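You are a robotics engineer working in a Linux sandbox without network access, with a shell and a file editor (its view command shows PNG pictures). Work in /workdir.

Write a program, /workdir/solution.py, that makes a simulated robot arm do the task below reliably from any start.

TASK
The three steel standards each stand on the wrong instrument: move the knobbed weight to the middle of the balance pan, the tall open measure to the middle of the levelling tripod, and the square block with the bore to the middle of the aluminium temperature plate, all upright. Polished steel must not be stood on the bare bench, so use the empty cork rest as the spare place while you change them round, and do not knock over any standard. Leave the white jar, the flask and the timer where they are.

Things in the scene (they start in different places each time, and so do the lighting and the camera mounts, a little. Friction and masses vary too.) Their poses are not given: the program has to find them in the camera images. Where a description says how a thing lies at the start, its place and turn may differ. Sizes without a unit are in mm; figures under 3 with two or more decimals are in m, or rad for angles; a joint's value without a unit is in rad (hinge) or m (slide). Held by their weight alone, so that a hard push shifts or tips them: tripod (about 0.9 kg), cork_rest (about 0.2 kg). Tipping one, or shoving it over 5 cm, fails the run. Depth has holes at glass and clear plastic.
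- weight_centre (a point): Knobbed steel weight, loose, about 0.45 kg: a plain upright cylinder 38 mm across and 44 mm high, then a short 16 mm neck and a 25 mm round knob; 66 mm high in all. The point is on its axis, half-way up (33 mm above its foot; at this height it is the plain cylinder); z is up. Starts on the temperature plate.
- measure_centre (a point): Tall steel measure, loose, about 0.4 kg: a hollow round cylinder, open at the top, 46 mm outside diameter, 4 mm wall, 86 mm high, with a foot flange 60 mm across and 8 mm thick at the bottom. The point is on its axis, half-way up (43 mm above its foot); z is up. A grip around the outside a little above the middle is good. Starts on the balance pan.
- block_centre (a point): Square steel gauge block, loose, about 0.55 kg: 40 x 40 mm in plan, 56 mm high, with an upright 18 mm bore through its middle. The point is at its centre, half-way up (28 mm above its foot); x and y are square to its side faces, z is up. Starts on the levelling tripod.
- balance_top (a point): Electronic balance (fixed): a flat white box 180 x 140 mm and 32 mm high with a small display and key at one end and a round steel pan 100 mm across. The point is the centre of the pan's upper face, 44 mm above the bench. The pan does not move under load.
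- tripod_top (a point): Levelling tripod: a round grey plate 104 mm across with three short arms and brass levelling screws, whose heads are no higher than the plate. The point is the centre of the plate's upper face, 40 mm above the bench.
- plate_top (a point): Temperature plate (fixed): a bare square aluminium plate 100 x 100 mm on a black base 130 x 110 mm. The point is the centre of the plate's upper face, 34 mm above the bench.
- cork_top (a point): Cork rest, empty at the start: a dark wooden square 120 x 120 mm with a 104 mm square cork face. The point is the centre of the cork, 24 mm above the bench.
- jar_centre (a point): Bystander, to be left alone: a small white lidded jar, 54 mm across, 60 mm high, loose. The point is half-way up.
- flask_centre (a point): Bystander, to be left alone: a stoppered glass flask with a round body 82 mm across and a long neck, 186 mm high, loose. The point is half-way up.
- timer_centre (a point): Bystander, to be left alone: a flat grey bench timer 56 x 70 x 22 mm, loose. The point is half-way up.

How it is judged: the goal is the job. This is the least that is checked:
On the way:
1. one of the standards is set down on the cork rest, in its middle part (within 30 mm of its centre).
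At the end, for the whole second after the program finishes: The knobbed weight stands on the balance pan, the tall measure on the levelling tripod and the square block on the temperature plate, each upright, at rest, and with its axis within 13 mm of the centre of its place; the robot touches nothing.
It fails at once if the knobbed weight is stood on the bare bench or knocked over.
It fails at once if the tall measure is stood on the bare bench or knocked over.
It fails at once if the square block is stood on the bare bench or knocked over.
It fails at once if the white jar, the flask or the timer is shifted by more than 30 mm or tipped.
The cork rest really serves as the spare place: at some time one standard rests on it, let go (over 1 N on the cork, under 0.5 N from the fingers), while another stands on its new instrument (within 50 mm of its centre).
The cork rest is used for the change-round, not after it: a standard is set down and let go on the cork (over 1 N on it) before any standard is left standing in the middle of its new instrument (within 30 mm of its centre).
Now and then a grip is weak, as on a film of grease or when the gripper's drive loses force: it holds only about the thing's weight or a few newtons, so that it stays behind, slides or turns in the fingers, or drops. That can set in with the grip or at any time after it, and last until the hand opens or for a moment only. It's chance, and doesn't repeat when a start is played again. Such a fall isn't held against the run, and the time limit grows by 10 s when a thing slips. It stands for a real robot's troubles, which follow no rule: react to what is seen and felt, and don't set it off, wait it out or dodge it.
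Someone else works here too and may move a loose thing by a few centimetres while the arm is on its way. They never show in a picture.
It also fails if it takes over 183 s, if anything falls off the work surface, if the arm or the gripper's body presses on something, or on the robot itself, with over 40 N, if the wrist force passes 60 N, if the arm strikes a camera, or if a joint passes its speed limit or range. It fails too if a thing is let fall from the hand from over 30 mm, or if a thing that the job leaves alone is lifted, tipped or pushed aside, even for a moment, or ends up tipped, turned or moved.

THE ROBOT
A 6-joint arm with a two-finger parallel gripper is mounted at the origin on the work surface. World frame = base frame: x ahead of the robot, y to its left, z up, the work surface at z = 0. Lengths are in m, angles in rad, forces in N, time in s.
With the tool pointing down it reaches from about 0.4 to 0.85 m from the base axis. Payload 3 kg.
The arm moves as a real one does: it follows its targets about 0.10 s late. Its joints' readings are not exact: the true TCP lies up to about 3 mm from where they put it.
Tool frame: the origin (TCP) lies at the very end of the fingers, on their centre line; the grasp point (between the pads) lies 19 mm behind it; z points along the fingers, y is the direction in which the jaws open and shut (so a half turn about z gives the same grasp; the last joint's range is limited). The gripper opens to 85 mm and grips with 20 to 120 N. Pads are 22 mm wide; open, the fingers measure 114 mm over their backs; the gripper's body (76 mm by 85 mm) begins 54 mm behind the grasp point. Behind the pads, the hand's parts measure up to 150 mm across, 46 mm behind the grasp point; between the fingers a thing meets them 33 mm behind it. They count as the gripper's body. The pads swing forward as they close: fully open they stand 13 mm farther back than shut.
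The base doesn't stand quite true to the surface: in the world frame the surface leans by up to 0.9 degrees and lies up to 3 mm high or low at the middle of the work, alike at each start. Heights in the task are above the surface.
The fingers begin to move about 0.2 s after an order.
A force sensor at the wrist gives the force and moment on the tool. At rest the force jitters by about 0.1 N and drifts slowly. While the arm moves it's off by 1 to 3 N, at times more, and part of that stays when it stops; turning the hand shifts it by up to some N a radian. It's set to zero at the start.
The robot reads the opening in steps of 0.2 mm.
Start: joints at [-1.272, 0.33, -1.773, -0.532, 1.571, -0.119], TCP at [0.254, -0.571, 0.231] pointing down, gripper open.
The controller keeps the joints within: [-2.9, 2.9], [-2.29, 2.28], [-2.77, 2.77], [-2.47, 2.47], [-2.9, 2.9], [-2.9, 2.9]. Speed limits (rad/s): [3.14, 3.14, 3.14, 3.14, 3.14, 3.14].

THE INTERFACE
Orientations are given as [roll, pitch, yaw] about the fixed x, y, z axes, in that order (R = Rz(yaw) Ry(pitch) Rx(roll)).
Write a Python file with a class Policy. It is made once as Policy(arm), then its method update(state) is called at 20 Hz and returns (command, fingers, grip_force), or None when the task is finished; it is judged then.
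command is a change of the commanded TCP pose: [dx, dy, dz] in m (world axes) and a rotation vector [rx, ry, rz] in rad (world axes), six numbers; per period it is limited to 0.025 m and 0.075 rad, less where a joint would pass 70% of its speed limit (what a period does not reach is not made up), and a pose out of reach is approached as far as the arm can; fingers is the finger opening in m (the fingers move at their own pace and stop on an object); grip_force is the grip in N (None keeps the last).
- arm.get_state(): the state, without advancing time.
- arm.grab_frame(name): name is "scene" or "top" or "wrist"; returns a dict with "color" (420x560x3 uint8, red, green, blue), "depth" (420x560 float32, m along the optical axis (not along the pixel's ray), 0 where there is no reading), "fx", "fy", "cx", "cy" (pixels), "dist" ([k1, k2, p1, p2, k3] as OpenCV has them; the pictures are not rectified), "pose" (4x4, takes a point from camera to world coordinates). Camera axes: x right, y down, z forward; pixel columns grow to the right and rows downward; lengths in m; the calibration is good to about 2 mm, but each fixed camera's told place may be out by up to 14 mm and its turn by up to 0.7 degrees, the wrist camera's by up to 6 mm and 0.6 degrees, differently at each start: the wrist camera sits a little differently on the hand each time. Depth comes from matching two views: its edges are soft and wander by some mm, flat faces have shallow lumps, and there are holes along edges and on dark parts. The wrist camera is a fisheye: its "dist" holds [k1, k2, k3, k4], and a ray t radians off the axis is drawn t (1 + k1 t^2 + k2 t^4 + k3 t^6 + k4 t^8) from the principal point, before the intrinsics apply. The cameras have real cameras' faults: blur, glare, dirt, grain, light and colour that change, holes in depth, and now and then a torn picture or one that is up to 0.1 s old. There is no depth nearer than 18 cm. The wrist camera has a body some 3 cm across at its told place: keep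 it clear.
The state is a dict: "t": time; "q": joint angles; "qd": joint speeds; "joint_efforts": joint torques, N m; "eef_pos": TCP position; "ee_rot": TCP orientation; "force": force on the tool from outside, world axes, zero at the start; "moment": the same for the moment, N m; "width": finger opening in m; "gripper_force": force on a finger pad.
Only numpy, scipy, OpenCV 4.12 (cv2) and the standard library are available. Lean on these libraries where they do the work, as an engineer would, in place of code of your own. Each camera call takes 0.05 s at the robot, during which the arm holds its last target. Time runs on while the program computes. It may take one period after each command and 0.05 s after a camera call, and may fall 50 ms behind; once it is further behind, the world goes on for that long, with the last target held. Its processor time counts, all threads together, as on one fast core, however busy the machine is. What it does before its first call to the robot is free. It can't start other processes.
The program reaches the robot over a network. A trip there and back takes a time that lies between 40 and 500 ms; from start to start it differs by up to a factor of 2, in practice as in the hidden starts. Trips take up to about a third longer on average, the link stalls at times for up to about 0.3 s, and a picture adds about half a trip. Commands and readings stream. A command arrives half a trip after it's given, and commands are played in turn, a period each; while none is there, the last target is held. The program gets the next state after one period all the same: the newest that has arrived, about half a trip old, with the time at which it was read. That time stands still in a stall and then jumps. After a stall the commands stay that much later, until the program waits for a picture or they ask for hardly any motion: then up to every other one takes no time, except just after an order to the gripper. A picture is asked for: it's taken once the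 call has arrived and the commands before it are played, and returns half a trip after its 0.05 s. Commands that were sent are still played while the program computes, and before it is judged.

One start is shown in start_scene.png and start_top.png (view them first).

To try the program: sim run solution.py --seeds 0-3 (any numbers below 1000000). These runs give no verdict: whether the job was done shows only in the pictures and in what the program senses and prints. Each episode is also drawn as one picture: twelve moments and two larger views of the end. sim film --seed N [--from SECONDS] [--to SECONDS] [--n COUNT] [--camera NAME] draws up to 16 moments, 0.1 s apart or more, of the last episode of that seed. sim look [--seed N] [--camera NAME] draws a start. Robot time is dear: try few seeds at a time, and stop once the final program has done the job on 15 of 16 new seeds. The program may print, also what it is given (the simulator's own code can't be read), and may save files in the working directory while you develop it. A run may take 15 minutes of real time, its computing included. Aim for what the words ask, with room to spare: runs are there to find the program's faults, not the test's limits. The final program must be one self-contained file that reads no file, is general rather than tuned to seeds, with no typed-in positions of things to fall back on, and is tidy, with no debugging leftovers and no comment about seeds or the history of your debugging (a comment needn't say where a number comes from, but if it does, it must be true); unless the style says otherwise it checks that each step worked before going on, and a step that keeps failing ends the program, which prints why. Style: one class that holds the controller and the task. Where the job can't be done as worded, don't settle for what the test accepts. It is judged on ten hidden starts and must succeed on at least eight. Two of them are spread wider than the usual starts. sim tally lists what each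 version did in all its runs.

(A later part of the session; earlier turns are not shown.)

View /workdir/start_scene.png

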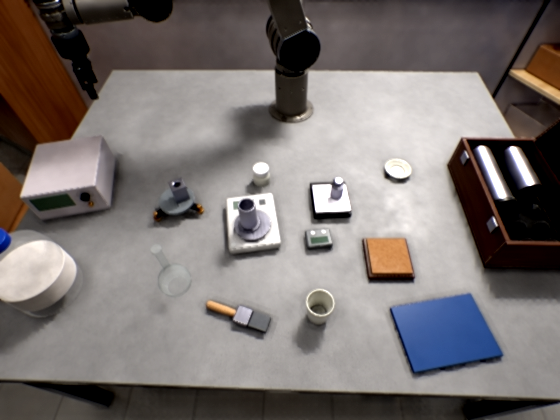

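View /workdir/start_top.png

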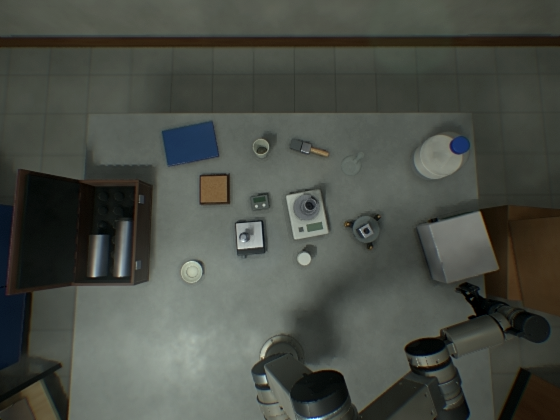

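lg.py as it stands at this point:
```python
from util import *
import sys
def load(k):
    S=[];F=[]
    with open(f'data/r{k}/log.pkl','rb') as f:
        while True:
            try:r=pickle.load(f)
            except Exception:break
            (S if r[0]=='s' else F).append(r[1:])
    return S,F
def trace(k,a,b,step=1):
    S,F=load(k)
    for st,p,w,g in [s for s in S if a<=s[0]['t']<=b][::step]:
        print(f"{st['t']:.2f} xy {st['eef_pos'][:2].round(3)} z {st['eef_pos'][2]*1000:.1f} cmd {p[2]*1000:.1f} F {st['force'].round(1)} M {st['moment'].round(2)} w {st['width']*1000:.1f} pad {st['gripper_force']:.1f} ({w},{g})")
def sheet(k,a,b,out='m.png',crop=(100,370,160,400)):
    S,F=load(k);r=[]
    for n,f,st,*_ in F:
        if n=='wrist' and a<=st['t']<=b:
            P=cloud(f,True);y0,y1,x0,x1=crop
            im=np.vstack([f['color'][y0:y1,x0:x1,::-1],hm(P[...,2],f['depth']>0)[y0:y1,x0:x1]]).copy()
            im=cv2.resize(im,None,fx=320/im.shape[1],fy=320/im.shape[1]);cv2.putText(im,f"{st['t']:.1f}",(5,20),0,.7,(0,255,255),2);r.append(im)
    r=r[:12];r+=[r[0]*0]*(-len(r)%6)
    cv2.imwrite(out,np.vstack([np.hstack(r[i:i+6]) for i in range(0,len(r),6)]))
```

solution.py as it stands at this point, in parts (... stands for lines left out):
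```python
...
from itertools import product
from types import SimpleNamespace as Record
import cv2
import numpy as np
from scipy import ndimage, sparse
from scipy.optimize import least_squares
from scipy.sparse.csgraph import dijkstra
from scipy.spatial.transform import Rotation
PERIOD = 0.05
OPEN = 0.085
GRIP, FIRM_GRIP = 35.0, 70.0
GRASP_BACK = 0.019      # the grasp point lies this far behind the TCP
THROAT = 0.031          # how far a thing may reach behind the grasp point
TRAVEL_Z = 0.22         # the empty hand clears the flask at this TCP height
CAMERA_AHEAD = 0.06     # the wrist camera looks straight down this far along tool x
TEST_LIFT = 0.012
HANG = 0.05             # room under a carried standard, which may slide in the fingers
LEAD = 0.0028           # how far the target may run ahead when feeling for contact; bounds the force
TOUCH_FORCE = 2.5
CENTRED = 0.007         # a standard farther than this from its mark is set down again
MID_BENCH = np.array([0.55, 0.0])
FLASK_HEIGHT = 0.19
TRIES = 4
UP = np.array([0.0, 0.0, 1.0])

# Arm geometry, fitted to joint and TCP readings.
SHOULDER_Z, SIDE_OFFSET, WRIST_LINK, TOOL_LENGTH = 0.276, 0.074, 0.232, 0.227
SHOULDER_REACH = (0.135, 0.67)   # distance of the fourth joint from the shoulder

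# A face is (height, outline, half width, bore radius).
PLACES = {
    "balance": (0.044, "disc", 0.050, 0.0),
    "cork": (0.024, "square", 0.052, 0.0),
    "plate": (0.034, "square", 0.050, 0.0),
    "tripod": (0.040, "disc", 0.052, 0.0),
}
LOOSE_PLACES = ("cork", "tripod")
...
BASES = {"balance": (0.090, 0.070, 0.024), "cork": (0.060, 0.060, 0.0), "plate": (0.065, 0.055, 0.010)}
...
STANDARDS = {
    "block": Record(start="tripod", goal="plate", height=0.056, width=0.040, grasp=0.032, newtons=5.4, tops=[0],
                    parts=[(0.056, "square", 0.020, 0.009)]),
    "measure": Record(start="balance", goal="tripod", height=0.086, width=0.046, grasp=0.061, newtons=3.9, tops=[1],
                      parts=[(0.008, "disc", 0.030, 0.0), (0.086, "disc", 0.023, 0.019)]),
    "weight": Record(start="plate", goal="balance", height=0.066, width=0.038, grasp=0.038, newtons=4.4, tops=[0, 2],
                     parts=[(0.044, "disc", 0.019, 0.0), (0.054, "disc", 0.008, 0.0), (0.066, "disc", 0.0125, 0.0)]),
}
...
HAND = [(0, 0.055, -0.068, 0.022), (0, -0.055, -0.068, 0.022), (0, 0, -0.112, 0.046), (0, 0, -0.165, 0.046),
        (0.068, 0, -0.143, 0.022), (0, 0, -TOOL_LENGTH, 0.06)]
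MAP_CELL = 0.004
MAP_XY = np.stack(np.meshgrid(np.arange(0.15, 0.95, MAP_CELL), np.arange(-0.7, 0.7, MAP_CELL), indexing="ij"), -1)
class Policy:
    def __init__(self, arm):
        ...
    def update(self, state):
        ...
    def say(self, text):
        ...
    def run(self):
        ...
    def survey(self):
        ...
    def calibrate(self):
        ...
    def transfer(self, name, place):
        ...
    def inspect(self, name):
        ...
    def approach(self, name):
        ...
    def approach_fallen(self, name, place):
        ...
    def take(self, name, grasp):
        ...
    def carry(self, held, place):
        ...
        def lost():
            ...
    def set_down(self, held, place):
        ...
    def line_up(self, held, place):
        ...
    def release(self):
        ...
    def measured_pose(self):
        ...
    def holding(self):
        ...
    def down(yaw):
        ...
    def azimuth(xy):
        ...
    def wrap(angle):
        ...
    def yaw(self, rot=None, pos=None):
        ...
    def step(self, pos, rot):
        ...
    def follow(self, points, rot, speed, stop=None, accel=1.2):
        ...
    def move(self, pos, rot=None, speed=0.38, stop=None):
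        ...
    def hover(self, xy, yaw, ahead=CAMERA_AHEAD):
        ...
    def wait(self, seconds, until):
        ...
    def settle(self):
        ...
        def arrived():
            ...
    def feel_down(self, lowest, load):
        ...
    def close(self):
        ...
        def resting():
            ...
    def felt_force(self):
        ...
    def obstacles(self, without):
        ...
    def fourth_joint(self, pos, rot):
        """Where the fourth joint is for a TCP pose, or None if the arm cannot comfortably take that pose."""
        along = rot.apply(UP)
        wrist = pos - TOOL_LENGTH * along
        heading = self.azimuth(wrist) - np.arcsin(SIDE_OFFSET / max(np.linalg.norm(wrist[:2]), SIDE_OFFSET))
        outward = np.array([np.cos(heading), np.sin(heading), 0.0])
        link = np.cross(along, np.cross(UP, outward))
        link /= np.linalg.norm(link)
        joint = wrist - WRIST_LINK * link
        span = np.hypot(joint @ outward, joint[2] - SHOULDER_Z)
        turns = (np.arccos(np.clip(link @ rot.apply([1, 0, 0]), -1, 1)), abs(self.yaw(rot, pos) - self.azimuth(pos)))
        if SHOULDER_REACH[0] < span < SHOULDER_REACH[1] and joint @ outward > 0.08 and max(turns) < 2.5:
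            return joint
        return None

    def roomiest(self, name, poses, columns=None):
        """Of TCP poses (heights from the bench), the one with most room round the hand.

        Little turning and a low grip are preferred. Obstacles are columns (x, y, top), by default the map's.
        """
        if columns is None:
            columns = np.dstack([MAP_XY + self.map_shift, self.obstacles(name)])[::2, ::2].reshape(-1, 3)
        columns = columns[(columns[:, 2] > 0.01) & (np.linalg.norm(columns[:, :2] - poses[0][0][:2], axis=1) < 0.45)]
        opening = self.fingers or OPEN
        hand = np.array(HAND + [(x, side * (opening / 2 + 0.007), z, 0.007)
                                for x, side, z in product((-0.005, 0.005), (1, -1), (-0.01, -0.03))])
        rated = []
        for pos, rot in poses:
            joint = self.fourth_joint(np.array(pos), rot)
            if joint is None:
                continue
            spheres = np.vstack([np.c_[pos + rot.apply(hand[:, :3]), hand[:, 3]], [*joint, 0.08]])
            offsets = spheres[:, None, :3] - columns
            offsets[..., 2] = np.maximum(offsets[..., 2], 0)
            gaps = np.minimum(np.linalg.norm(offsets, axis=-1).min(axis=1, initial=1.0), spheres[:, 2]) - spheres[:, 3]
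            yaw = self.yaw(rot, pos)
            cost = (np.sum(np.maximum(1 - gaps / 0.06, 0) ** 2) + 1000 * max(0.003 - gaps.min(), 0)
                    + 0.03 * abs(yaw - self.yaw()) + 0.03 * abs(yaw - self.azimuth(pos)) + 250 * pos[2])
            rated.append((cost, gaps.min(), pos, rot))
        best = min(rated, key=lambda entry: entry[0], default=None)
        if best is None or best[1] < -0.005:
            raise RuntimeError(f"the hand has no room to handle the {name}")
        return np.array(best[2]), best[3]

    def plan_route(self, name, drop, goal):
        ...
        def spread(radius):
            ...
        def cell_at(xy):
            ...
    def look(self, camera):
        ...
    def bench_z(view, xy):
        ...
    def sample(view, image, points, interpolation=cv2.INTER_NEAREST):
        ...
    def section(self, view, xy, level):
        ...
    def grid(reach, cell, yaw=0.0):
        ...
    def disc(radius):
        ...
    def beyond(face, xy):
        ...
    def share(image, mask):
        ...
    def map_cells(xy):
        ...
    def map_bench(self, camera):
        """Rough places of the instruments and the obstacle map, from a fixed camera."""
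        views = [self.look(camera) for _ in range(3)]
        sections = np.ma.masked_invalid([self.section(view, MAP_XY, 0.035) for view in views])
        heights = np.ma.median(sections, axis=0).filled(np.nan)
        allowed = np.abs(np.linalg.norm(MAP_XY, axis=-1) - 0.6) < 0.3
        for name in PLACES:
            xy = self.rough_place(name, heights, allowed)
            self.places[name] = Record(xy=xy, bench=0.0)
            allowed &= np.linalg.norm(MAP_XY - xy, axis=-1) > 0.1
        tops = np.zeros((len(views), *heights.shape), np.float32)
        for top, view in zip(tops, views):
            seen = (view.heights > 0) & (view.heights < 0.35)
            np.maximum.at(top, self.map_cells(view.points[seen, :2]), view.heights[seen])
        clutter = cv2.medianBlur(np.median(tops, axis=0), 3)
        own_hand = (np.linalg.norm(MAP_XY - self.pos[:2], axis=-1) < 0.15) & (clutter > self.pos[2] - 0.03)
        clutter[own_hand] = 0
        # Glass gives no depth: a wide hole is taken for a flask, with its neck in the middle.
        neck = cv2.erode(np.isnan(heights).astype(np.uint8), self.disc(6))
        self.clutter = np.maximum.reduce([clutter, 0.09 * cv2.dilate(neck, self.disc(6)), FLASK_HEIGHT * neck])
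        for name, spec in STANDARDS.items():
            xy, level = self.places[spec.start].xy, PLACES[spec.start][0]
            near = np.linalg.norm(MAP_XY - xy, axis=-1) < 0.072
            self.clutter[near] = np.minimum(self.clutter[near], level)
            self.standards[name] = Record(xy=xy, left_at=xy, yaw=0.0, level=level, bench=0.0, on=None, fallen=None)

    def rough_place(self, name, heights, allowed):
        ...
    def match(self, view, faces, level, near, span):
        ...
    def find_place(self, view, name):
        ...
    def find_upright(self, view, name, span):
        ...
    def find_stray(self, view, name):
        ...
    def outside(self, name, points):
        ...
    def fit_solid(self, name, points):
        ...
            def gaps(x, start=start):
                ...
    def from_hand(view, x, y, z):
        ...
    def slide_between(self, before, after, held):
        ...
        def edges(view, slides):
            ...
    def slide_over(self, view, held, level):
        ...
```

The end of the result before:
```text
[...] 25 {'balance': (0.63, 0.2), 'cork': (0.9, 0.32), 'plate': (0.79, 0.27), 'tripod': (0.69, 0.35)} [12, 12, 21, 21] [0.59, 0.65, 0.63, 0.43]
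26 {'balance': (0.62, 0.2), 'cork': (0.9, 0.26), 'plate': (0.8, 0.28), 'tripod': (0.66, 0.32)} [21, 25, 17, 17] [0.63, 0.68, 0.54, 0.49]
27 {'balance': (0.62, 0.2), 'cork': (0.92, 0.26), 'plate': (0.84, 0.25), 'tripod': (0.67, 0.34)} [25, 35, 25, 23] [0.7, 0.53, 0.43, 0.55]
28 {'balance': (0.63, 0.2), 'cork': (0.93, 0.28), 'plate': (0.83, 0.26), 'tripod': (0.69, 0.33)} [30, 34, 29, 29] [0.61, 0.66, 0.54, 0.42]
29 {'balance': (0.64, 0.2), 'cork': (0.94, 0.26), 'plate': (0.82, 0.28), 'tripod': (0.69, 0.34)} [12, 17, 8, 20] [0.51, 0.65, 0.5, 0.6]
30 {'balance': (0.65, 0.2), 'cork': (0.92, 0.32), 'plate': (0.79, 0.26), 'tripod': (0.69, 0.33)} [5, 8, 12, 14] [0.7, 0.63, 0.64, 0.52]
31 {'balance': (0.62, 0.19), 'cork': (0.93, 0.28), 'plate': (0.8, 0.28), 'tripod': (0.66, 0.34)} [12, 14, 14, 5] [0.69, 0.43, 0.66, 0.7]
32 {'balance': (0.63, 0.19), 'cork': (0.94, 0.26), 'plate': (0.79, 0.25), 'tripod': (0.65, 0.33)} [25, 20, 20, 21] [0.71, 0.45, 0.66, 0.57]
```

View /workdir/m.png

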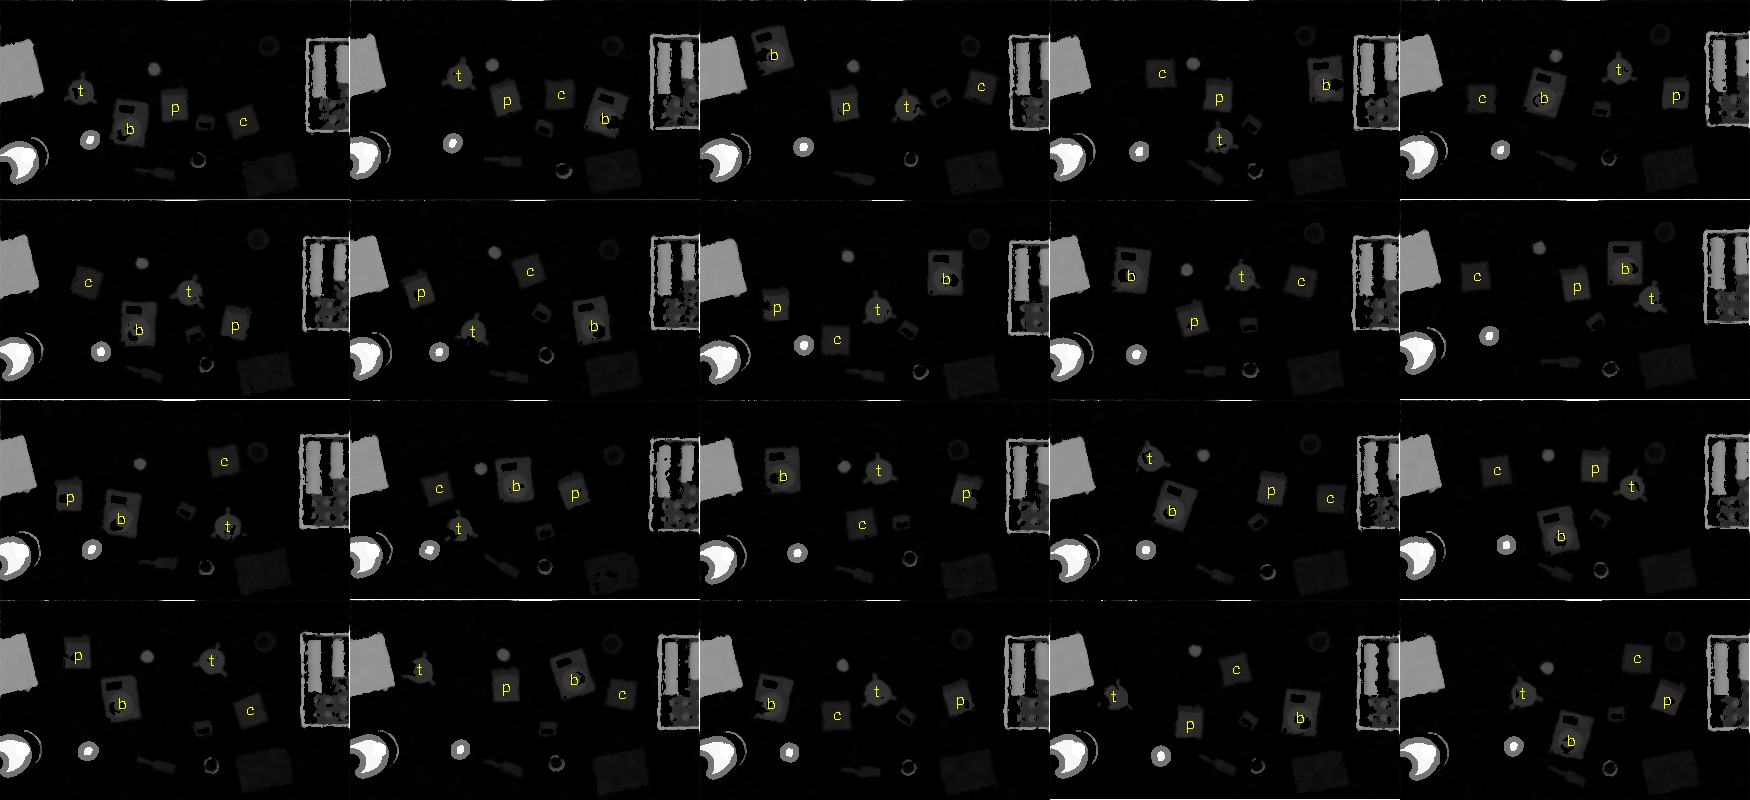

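```bash
cd /workdir; python3 - <<'E'
s=open('solution.py').read()
a='''        clutter = cv2.medianBlur(np.median(tops, axis=0), 3)
'''
assert a in s
s=s.replace(a,'''        # The border cells have gathered everything that lies off the map.
        clutter = cv2.medianBlur(np.pad(np.median(tops, axis=0)[1:-1, 1:-1], 1), 3)
''')
open('solution.py','w').write(s)
E
cat > inj4.py <<'E'

_Q = Policy
class Policy(_Q):
    done=False
    def take(s,name,grasp):
        if grasp.upright and name!='block': grasp.pos=grasp.pos+UP*(0.018 if name=='measure' else 0.028)
        if name=='weight': STANDARDS['weight'].width=.025
        h=yield from super().take(name,grasp)
        STANDARDS['weight'].width=.038
        return h
    def carry(s,held,place):
        if held.name=='block' and not s.done:
            s.done=True
            yield from s.move([*s.pos[:2],.2])
            H=s.obstacles('block');d=ndimage.distance_transform_edt(H<.012)
            d[abs(np.linalg.norm(MAP_XY,axis=-1)-.58)>.1]=0;d[abs(MAP_XY[...,1])>.35]=0
            xy=MAP_XY.reshape(-1,2)[d.argmax()]
            yield from s.move([*xy,.2],s.down(1.2)); yield from s.move([*xy,.06],s.rot*Rotation.from_rotvec([0,.9,0]))
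            yield from s.settle(); s.fingers=OPEN; yield from s.wait(1,lambda:False)
            s.standards['block'].xy=s.standards['block'].left_at=xy; s.say('INJECT')
            return False
        return (yield from super().carry(held,place))
E
cat solution.py tail.py inj4.py > dev.py; sim run dev.py --seeds 106,111 || (sim run dev.py --seeds 106-106; sim run dev.py --seeds 111-111)
```

```text
seed 106: ran (34.88 s, 1.26 s of it while the program computed)
  peaks (forces smoothed over 0.04 s; joint_speed as a share of its limit): {'wrist_N': 6.28, 'joint_speed': 0.54}
  printed:
    LOG 33
    [ 33.5 s] giving up: the arm does not reach its target
seed 111: ran (128.2 s, 4.34 s of it while the program computed)
  peaks (forces smoothed over 0.04 s; joint_speed as a share of its limit): {'wrist_N': 17.18, 'joint_speed': 0.48}
  printed:
    LOG 34
    [ 27.1 s] INJECT
    [ 32.4 s] the block lies 90 degrees from upright
    [ 67.0 s] the block stands on the cork, 2.5 mm from its centre
    [ 79.3 s] the measure may have slid 13 mm in the fingers
    [ 84.7 s] the measure stands on the tripod, 2.0 mm from its centre
    [ 97.2 s] the weight may have slid 27 mm in the fingers
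    [102.4 s] the weight stands on the balance, 1.1 mm from its centre
    [122.5 s] the block stands on the plate, 1.1 mm from its centre
    [124.7 s] the weight stands on the balance, 0.8 mm from its centre
    [126.6 s] the measure stands on the tripod, 1.4 mm from its centre
    [126.6 s] done
seed 106 drawn, picture: /workdir/pics/film_39_106.png
seed 111 drawn, picture: /workdir/pics/film_39_111.png
2 run
```

```bash
cd /workdir; python3 -c "
from lg import *
S,F=load(33)
for s in S[::12]:
  if s[0]['t']>17: print(round(s[0]['t'],1),s[0]['q'].round(2),(s[0]['eef_pos']-s[1]).round(4),s[1].round(3),s[0]['ee_rot'].round(2))"
```

```text
17.4 [ 0.01  0.55 -2.26 -1.24  1.57 -2.14] [-0.0004 -0.     -0.0102] [0.523 0.078 0.068] [-3.14 -0.    2.15]
18.0 [ 0.01  0.52 -2.26 -1.21  1.57 -2.14] [-0.0011 -0.0001 -0.0015] [0.523 0.078 0.07 ] [-3.14 -0.    2.15]
18.9 [ 0.01  0.33 -2.23 -0.99  1.57 -2.14] [-0.0004 -0.     -0.0547] [0.523 0.078 0.182] [-3.14 -0.    2.15]
19.4 [ 0.01  0.15 -2.14 -0.71  1.57 -2.14] [ 0.0238 -0.0449  0.0003] [0.499 0.123 0.2  ] [-3.14 -0.    2.14]
20.1 [ 0.19  0.08 -2.2  -0.72  1.57 -1.4 ] [ 0.0332 -0.0583  0.0025] [0.444 0.225 0.2  ] [-3.14 -0.    1.59]
20.6 [ 0.32  0.07 -2.24 -0.74  1.57 -0.88] [ 0.0012 -0.0005  0.0224] [0.442 0.228 0.179] [ 3.14 -0.01  1.2 ]
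21.2 [ 0.24  0.21 -2.45 -1.24  1.77 -0.95] [0.0005 0.0027 0.0435] [0.442 0.228 0.122] [ 3.13 -0.25  1.2 ]
21.9 [ 0.08  0.84 -2.59 -2.17  2.13 -1.03] [0.0004 0.0022 0.0328] [0.442 0.228 0.071] [ 3.14 -0.63  1.2 ]
22.4 [-0.03  1.21 -2.48 -2.47  2.39 -1.09] [ 0.0123 -0.0027  0.009 ] [0.442 0.228 0.06 ] [-3.12 -0.88  1.2 ]
23.1 [-0.05  1.23 -2.46 -2.47  2.41 -1.1 ] [ 0.0148 -0.0055  0.0066] [0.442 0.228 0.06 ] [-3.12 -0.89  1.2 ]
23.6 [-0.05  1.23 -2.46 -2.47  2.41 -1.1 ] [ 0.0149 -0.0055  0.0066] [0.442 0.228 0.06 ] [-3.12 -0.89  1.2 ]
24.2 [-0.05  1.23 -2.46 -2.47  2.41 -1.1 ] [ 0.0149 -0.0055  0.0066] [0.442 0.228 0.06 ] [-3.12 -0.89  1.2 ]
24.8 [-0.05  1.23 -2.46 -2.47  2.41 -1.1 ] [ 0.0074 -0.0027  0.0033] [0.449 0.225 0.063] [-3.12 -0.89  1.2 ]
25.4 [-0.05  1.23 -2.46 -2.47  2.41 -1.1 ] [ 0.0146 -0.0062  0.0054] [0.442 0.228 0.06 ] [-3.12 -0.89  1.2 ]
26.0 [-0.05  1.23 -2.46 -2.47  2.41 -1.1 ] [ 0.0146 -0.0062  0.0054] [0.442 0.228 0.06 ] [-3.12 -0.89  1.2 ]
26.6 [-0.05  1.23 -2.46 -2.47  2.41 -1.1 ] [ 0.0146 -0.0062  0.0054] [0.442 0.228 0.06 ] [-3.12 -0.89  1.2 ]
27.2 [-0.05  1.23 -2.46 -2.47  2.41 -1.1 ] [ 0.0146 -0.0062  0.0054] [0.442 0.228 0.06 ] [-3.12 -0.89  1.2 ]
27.9 [-0.05  1.23 -2.46 -2.47  2.41 -1.1 ] [ 0.0146 -0.0062  0.0054] [0.442 0.228 0.06 ] [-3.12 -0.89  1.2 ]
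28.5 [-0.05  1.23 -2.46 -2.47  2.41 -1.1 ] [ 0.0146 -0.0062  0.0054] [0.442 0.228 0.06 ] [-3.12 -0.89  1.2 ]
29.1 [-0.05  1.23 -2.46 -2.47  2.41 -1.1 ] [ 0.0146 -0.0062  0.0054] [0.442 0.228 0.06 ] [-3.12 -0.89  1.2 ]
29.6 [-0.05  1.23 -2.46 -2.47  2.41 -1.1 ] [ 0.0147 -0.0064  0.0052] [0.442 0.228 0.06 ] [-3.12 -0.89  1.2 ]
30.2 [-0.05  1.23 -2.46 -2.47  2.41 -1.1 ] [ 0.0147 -0.0064  0.0052] [0.442 0.228 0.06 ] [-3.12 -0.89  1.2 ]
30.9 [-0.05  1.23 -2.46 -2.47  2.41 -1.1 ] [ 0.0147 -0.0064  0.0052] [0.442 0.228 0.06 ] [-3.12 -0.89  1.2 ]
31.4 [-0.05  1.23 -2.46 -2.47  2.41 -1.1 ] [ 0.0147 -0.0064  0.0052] [0.442 0.228 0.06 ] [-3.12 -0.89  1.2 ]
32.0 [-0.05  1.23 -2.46 -2.47  2.41 -1.1 ] [ 0.0147 -0.0064  0.0052] [0.442 0.228 0.06 ] [-3.12 -0.89  1.2 ]
32.6 [-0.05  1.23 -2.46 -2.47  2.41 -1.1 ] [ 0.0147 -0.0064  0.0052] [0.442 0.228 0.06 ] [-3.12 -0.89  1.2 ]
33.2 [-0.05  1.23 -2.46 -2.47  2.41 -1.1 ] [ 0.0073 -0.0032  0.0026] [0.449 0.225 0.063] [-3.12 -0.89  1.2 ]
```

```bash
cd /workdir; python3 - <<'E'
s=open('solution.py').read()
def rep(a,b):
    global s
    assert s.count(a)==1,a
    s=s.replace(a,b)
rep('''SHOULDER_Z, SIDE_OFFSET, WRIST_LINK, TOOL_LENGTH = 0.276, 0.074, 0.232, 0.227
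SHOULDER_REACH = (0.135, 0.67)   # distance of the fourth joint from the shoulder
''','''SHOULDER_Z, UPPER_ARM, FOREARM, SIDE_OFFSET, WRIST_LINK, TOOL_LENGTH = 0.276, 0.362, 0.315, 0.074, 0.232, 0.227
''')
a=s.index("        span = np.hypot(joint @ outward");b=s.index("    def roomiest")
s=s[:a]+'''        out, rise = joint @ outward, joint[2] - SHOULDER_Z
        elbow = np.arccos(np.clip((out ** 2 + rise ** 2 - UPPER_ARM ** 2 - FOREARM ** 2) / (2 * UPPER_ARM * FOREARM), -1, 1))
        shoulder = np.arctan2(out, rise) - np.arctan2(FOREARM * np.sin(elbow), UPPER_ARM + FOREARM * np.cos(elbow))
        fourth = np.arctan2(link @ outward, link[2]) - shoulder - elbow
        sixth = np.arccos(np.clip(link @ rot.apply([1, 0, 0]), -1, 1))
        spin = self.yaw(rot, pos) - self.azimuth(pos)
        return joint if out > 0.08 and 0.25 < elbow < 2.76 and max(abs(fourth), sixth, abs(spin)) < 2.42 else None

'''+s[b:]
rep('''        elbow = np.arccos(np.clip((out ** 2 + rise ** 2 - UPPER_ARM ** 2 - FOREARM ** 2) / (2 * UPPER_ARM * FOREARM), -1, 1))
''','''        cosine = (out ** 2 + rise ** 2 - UPPER_ARM ** 2 - FOREARM ** 2) / (2 * UPPER_ARM * FOREARM)
        elbow = np.arccos(np.clip(cosine, -1, 1))
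''')
open('solution.py','w').write(s)
E
python3 -c "
from lg import *
from solution import *
p=Policy(None)
for k in (33,34):
  for s in load(k)[0][::25]:
    st=s[0];ok=p.fourth_joint(st['eef_pos'],Rot.from_euler('xyz',st['ee_rot'])) is not None
    if not ok or abs(st['q'][3])>2.4: print(k,ok,st['q'].round(2))
" | uniq | head; sim run solution.py --seeds 200-207
```

```text
33 False [-0.05  1.23 -2.46 -2.47  2.41 -1.1 ]
seed 200: ran (104.67 s, 3.69 s of it while the program computed)
  peaks (forces smoothed over 0.04 s; joint_speed as a share of its limit): {'wrist_N': 21.89, 'joint_speed': 0.58}
  printed:
    [ 28.9 s] the block stands on the cork, 0.4 mm from its centre
    [ 47.7 s] the measure stands on the tripod, 1.2 mm from its centre
    [ 57.5 s] weak grip on the weight: it slid 11 mm and 1.4 N is felt
    [ 78.2 s] the weight stands on the balance, 0.7 mm from its centre
    [ 98.5 s] the block stands on the plate, 1.7 mm from its centre
    [101.0 s] the weight stands on the balance, 1.2 mm from its centre
    [103.0 s] the measure stands on the tripod, 1.6 mm from its centre
    [103.0 s] done
seed 201: ran (102.5 s, 3.72 s of it while the program computed)
  peaks (forces smoothed over 0.04 s; joint_speed as a share of its limit): {'wrist_N': 16.55, 'joint_speed': 0.46}
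  printed:
    [ 31.7 s] the block stands on the cork, 1.6 mm from its centre
    [ 53.9 s] the measure stands on the tripod, 1.4 mm from its centre
    [ 73.9 s] the weight stands on the balance, 0.6 mm from its centre
    [ 93.6 s] the block stands on the plate, 2.3 mm from its centre
    [ 97.1 s] the weight stands on the balance, 0.7 mm from its centre
    [100.8 s] the measure stands on the tripod, 1.1 mm from its centre
    [100.8 s] done
seed 202: ran (96.84 s, 3.73 s of it while the program computed)
  peaks (forces smoothed over 0.04 s; joint_speed as a share of its limit): {'wrist_N': 21.07, 'joint_speed': 0.47}
  printed:
    [ 29.2 s] the block stands on the cork, 0.2 mm from its centre
    [ 50.9 s] the measure stands on the tripod, 1.9 mm from its centre
    [ 70.4 s] the weight stands on the balance, 2.1 mm from its centre
    [ 89.4 s] the block stands on the plate, 1.2 mm from its centre
    [ 91.7 s] the weight stands on the balance, 2.7 mm from its centre
    [ 95.2 s] the measure stands on the tripod, 1.9 mm from its centre
    [ 95.2 s] done
seed 203: ran (90.23 s, 3.43 s of it while the program computed)
  peaks (forces smoothed over 0.04 s; joint_speed as a share of its limit): {'wrist_N': 25.63, 'joint_speed': 0.45}; upsets: ['cork_rest was moved 23 mm at 15.8 s']
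  printed:
    [ 29.3 s] the block stands on the cork, 0.6 mm from its centre
    [ 47.0 s] the measure stands on the tripod, 1.5 mm from its centre
    [ 64.6 s] the weight stands on the balance, 1.6 mm from its centre
    [ 84.6 s] the block stands on the plate, 2.0 mm from its centre
    [ 86.8 s] the weight stands on the balance, 2.0 mm from its centre
    [ 88.6 s] the measure stands on the tripod, 1.2 mm from its centre
    [ 88.6 s] done
seed 204: ran (99.22 s, 3.81 s of it while the program computed)
  peaks (forces smoothed over 0.04 s; joint_speed as a share of its limit): {'wrist_N': 18.16, 'joint_speed': 0.45}
  printed:
    [ 28.7 s] the block stands on the cork, 1.2 mm from its centre
    [ 49.1 s] the measure stands on the tripod, 2.1 mm from its centre
    [ 71.9 s] the weight stands on the balance, 1.2 mm from its centre
    [ 90.8 s] the block stands on the plate, 1.2 mm from its centre
    [ 95.0 s] the weight stands on the balance, 1.8 mm from its centre
    [ 97.7 s] the measure stands on the tripod, 1.5 mm from its centre
    [ 97.7 s] done
seed 205: ran (98.63 s, 3.62 s of it while the program computed)
  peaks (forces smoothed over 0.04 s; joint_speed as a share of its limit): {'wrist_N': 24.09, 'joint_speed': 0.45}; upsets: ['cork_rest was moved 21 mm at 11.9 s']
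  printed:
    [ 31.5 s] the block stands on the cork, 1.5 mm from its centre
    [ 51.2 s] the measure stands on the tripod, 0.5 mm from its centre
    [ 70.1 s] the weight stands on the balance, 2.6 mm from its centre
    [ 91.5 s] the block stands on the plate, 1.6 mm from its centre
    [ 94.2 s] the weight stands on the balance, 2.5 mm from its centre
    [ 97.0 s] the measure stands on the tripod, 0.4 mm from its centre
    [ 97.0 s] done
seed 206: ran (98.04 s, 3.58 s of it while the program computed)
  peaks (forces smoothed over 0.04 s; joint_speed as a share of its limit): {'wrist_N': 21.08, 'joint_speed': 0.46}; upsets: ['cork_rest was moved 22 mm at 21.0 s']
  printed:
    [ 30.2 s] the block stands on the cork, 0.9 mm from its centre
    [ 51.2 s] the measure stands on the tripod, 1.7 mm from its centre
    [ 68.5 s] the weight stands on the balance, 1.0 mm from its centre
    [ 91.8 s] the block stands on the plate, 1.4 mm from its centre
    [ 94.0 s] the weight stands on the balance, 1.1 mm from its centre
    [ 96.4 s] the measure stands on the tripod, 1.6 mm from its centre
    [ 96.4 s] done
seed 207: ran (93.78 s, 3.82 s of it while the program computed)
  peaks (forces smoothed over 0.04 s; joint_speed as a share of its limit): {'wrist_N': 18.81, 'joint_speed': 0.45}; upsets: ['cork_rest was moved 16 mm at 4.5 s']
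  printed:
    [ 30.4 s] the block stands on the cork, 1.3 mm from its centre
    [ 48.5 s] the measure stands on the tripod, 2.1 mm from its centre
    [ 69.4 s] the weight stands on the balance, 0.2 mm from its centre
    [ 87.5 s] the block stands on the plate, 1.7 mm from its centre
    [ 90.7 s] the weight stands on the balance, 0.2 mm from its centre
    [ 92.2 s] the measure stands on the tripod, 1.9 mm from its centre
    [ 92.2 s] done
seed 200 drawn, picture: /workdir/pics/film_47_200.png
seed 201 drawn, picture: /workdir/pics/film_47_201.png
seed 202 drawn, picture: /workdir/pics/film_47_202.png
seed 203 drawn, picture: /workdir/pics/film_47_203.png
seed 204 drawn, picture: /workdir/pics/film_47_204.png
seed 205 drawn, picture: /workdir/pics/film_47_205.png
seed 206 drawn, picture: /workdir/pics/film_47_206.png
seed 207 drawn, picture: /workdir/pics/film_47_207.png
8 run
```

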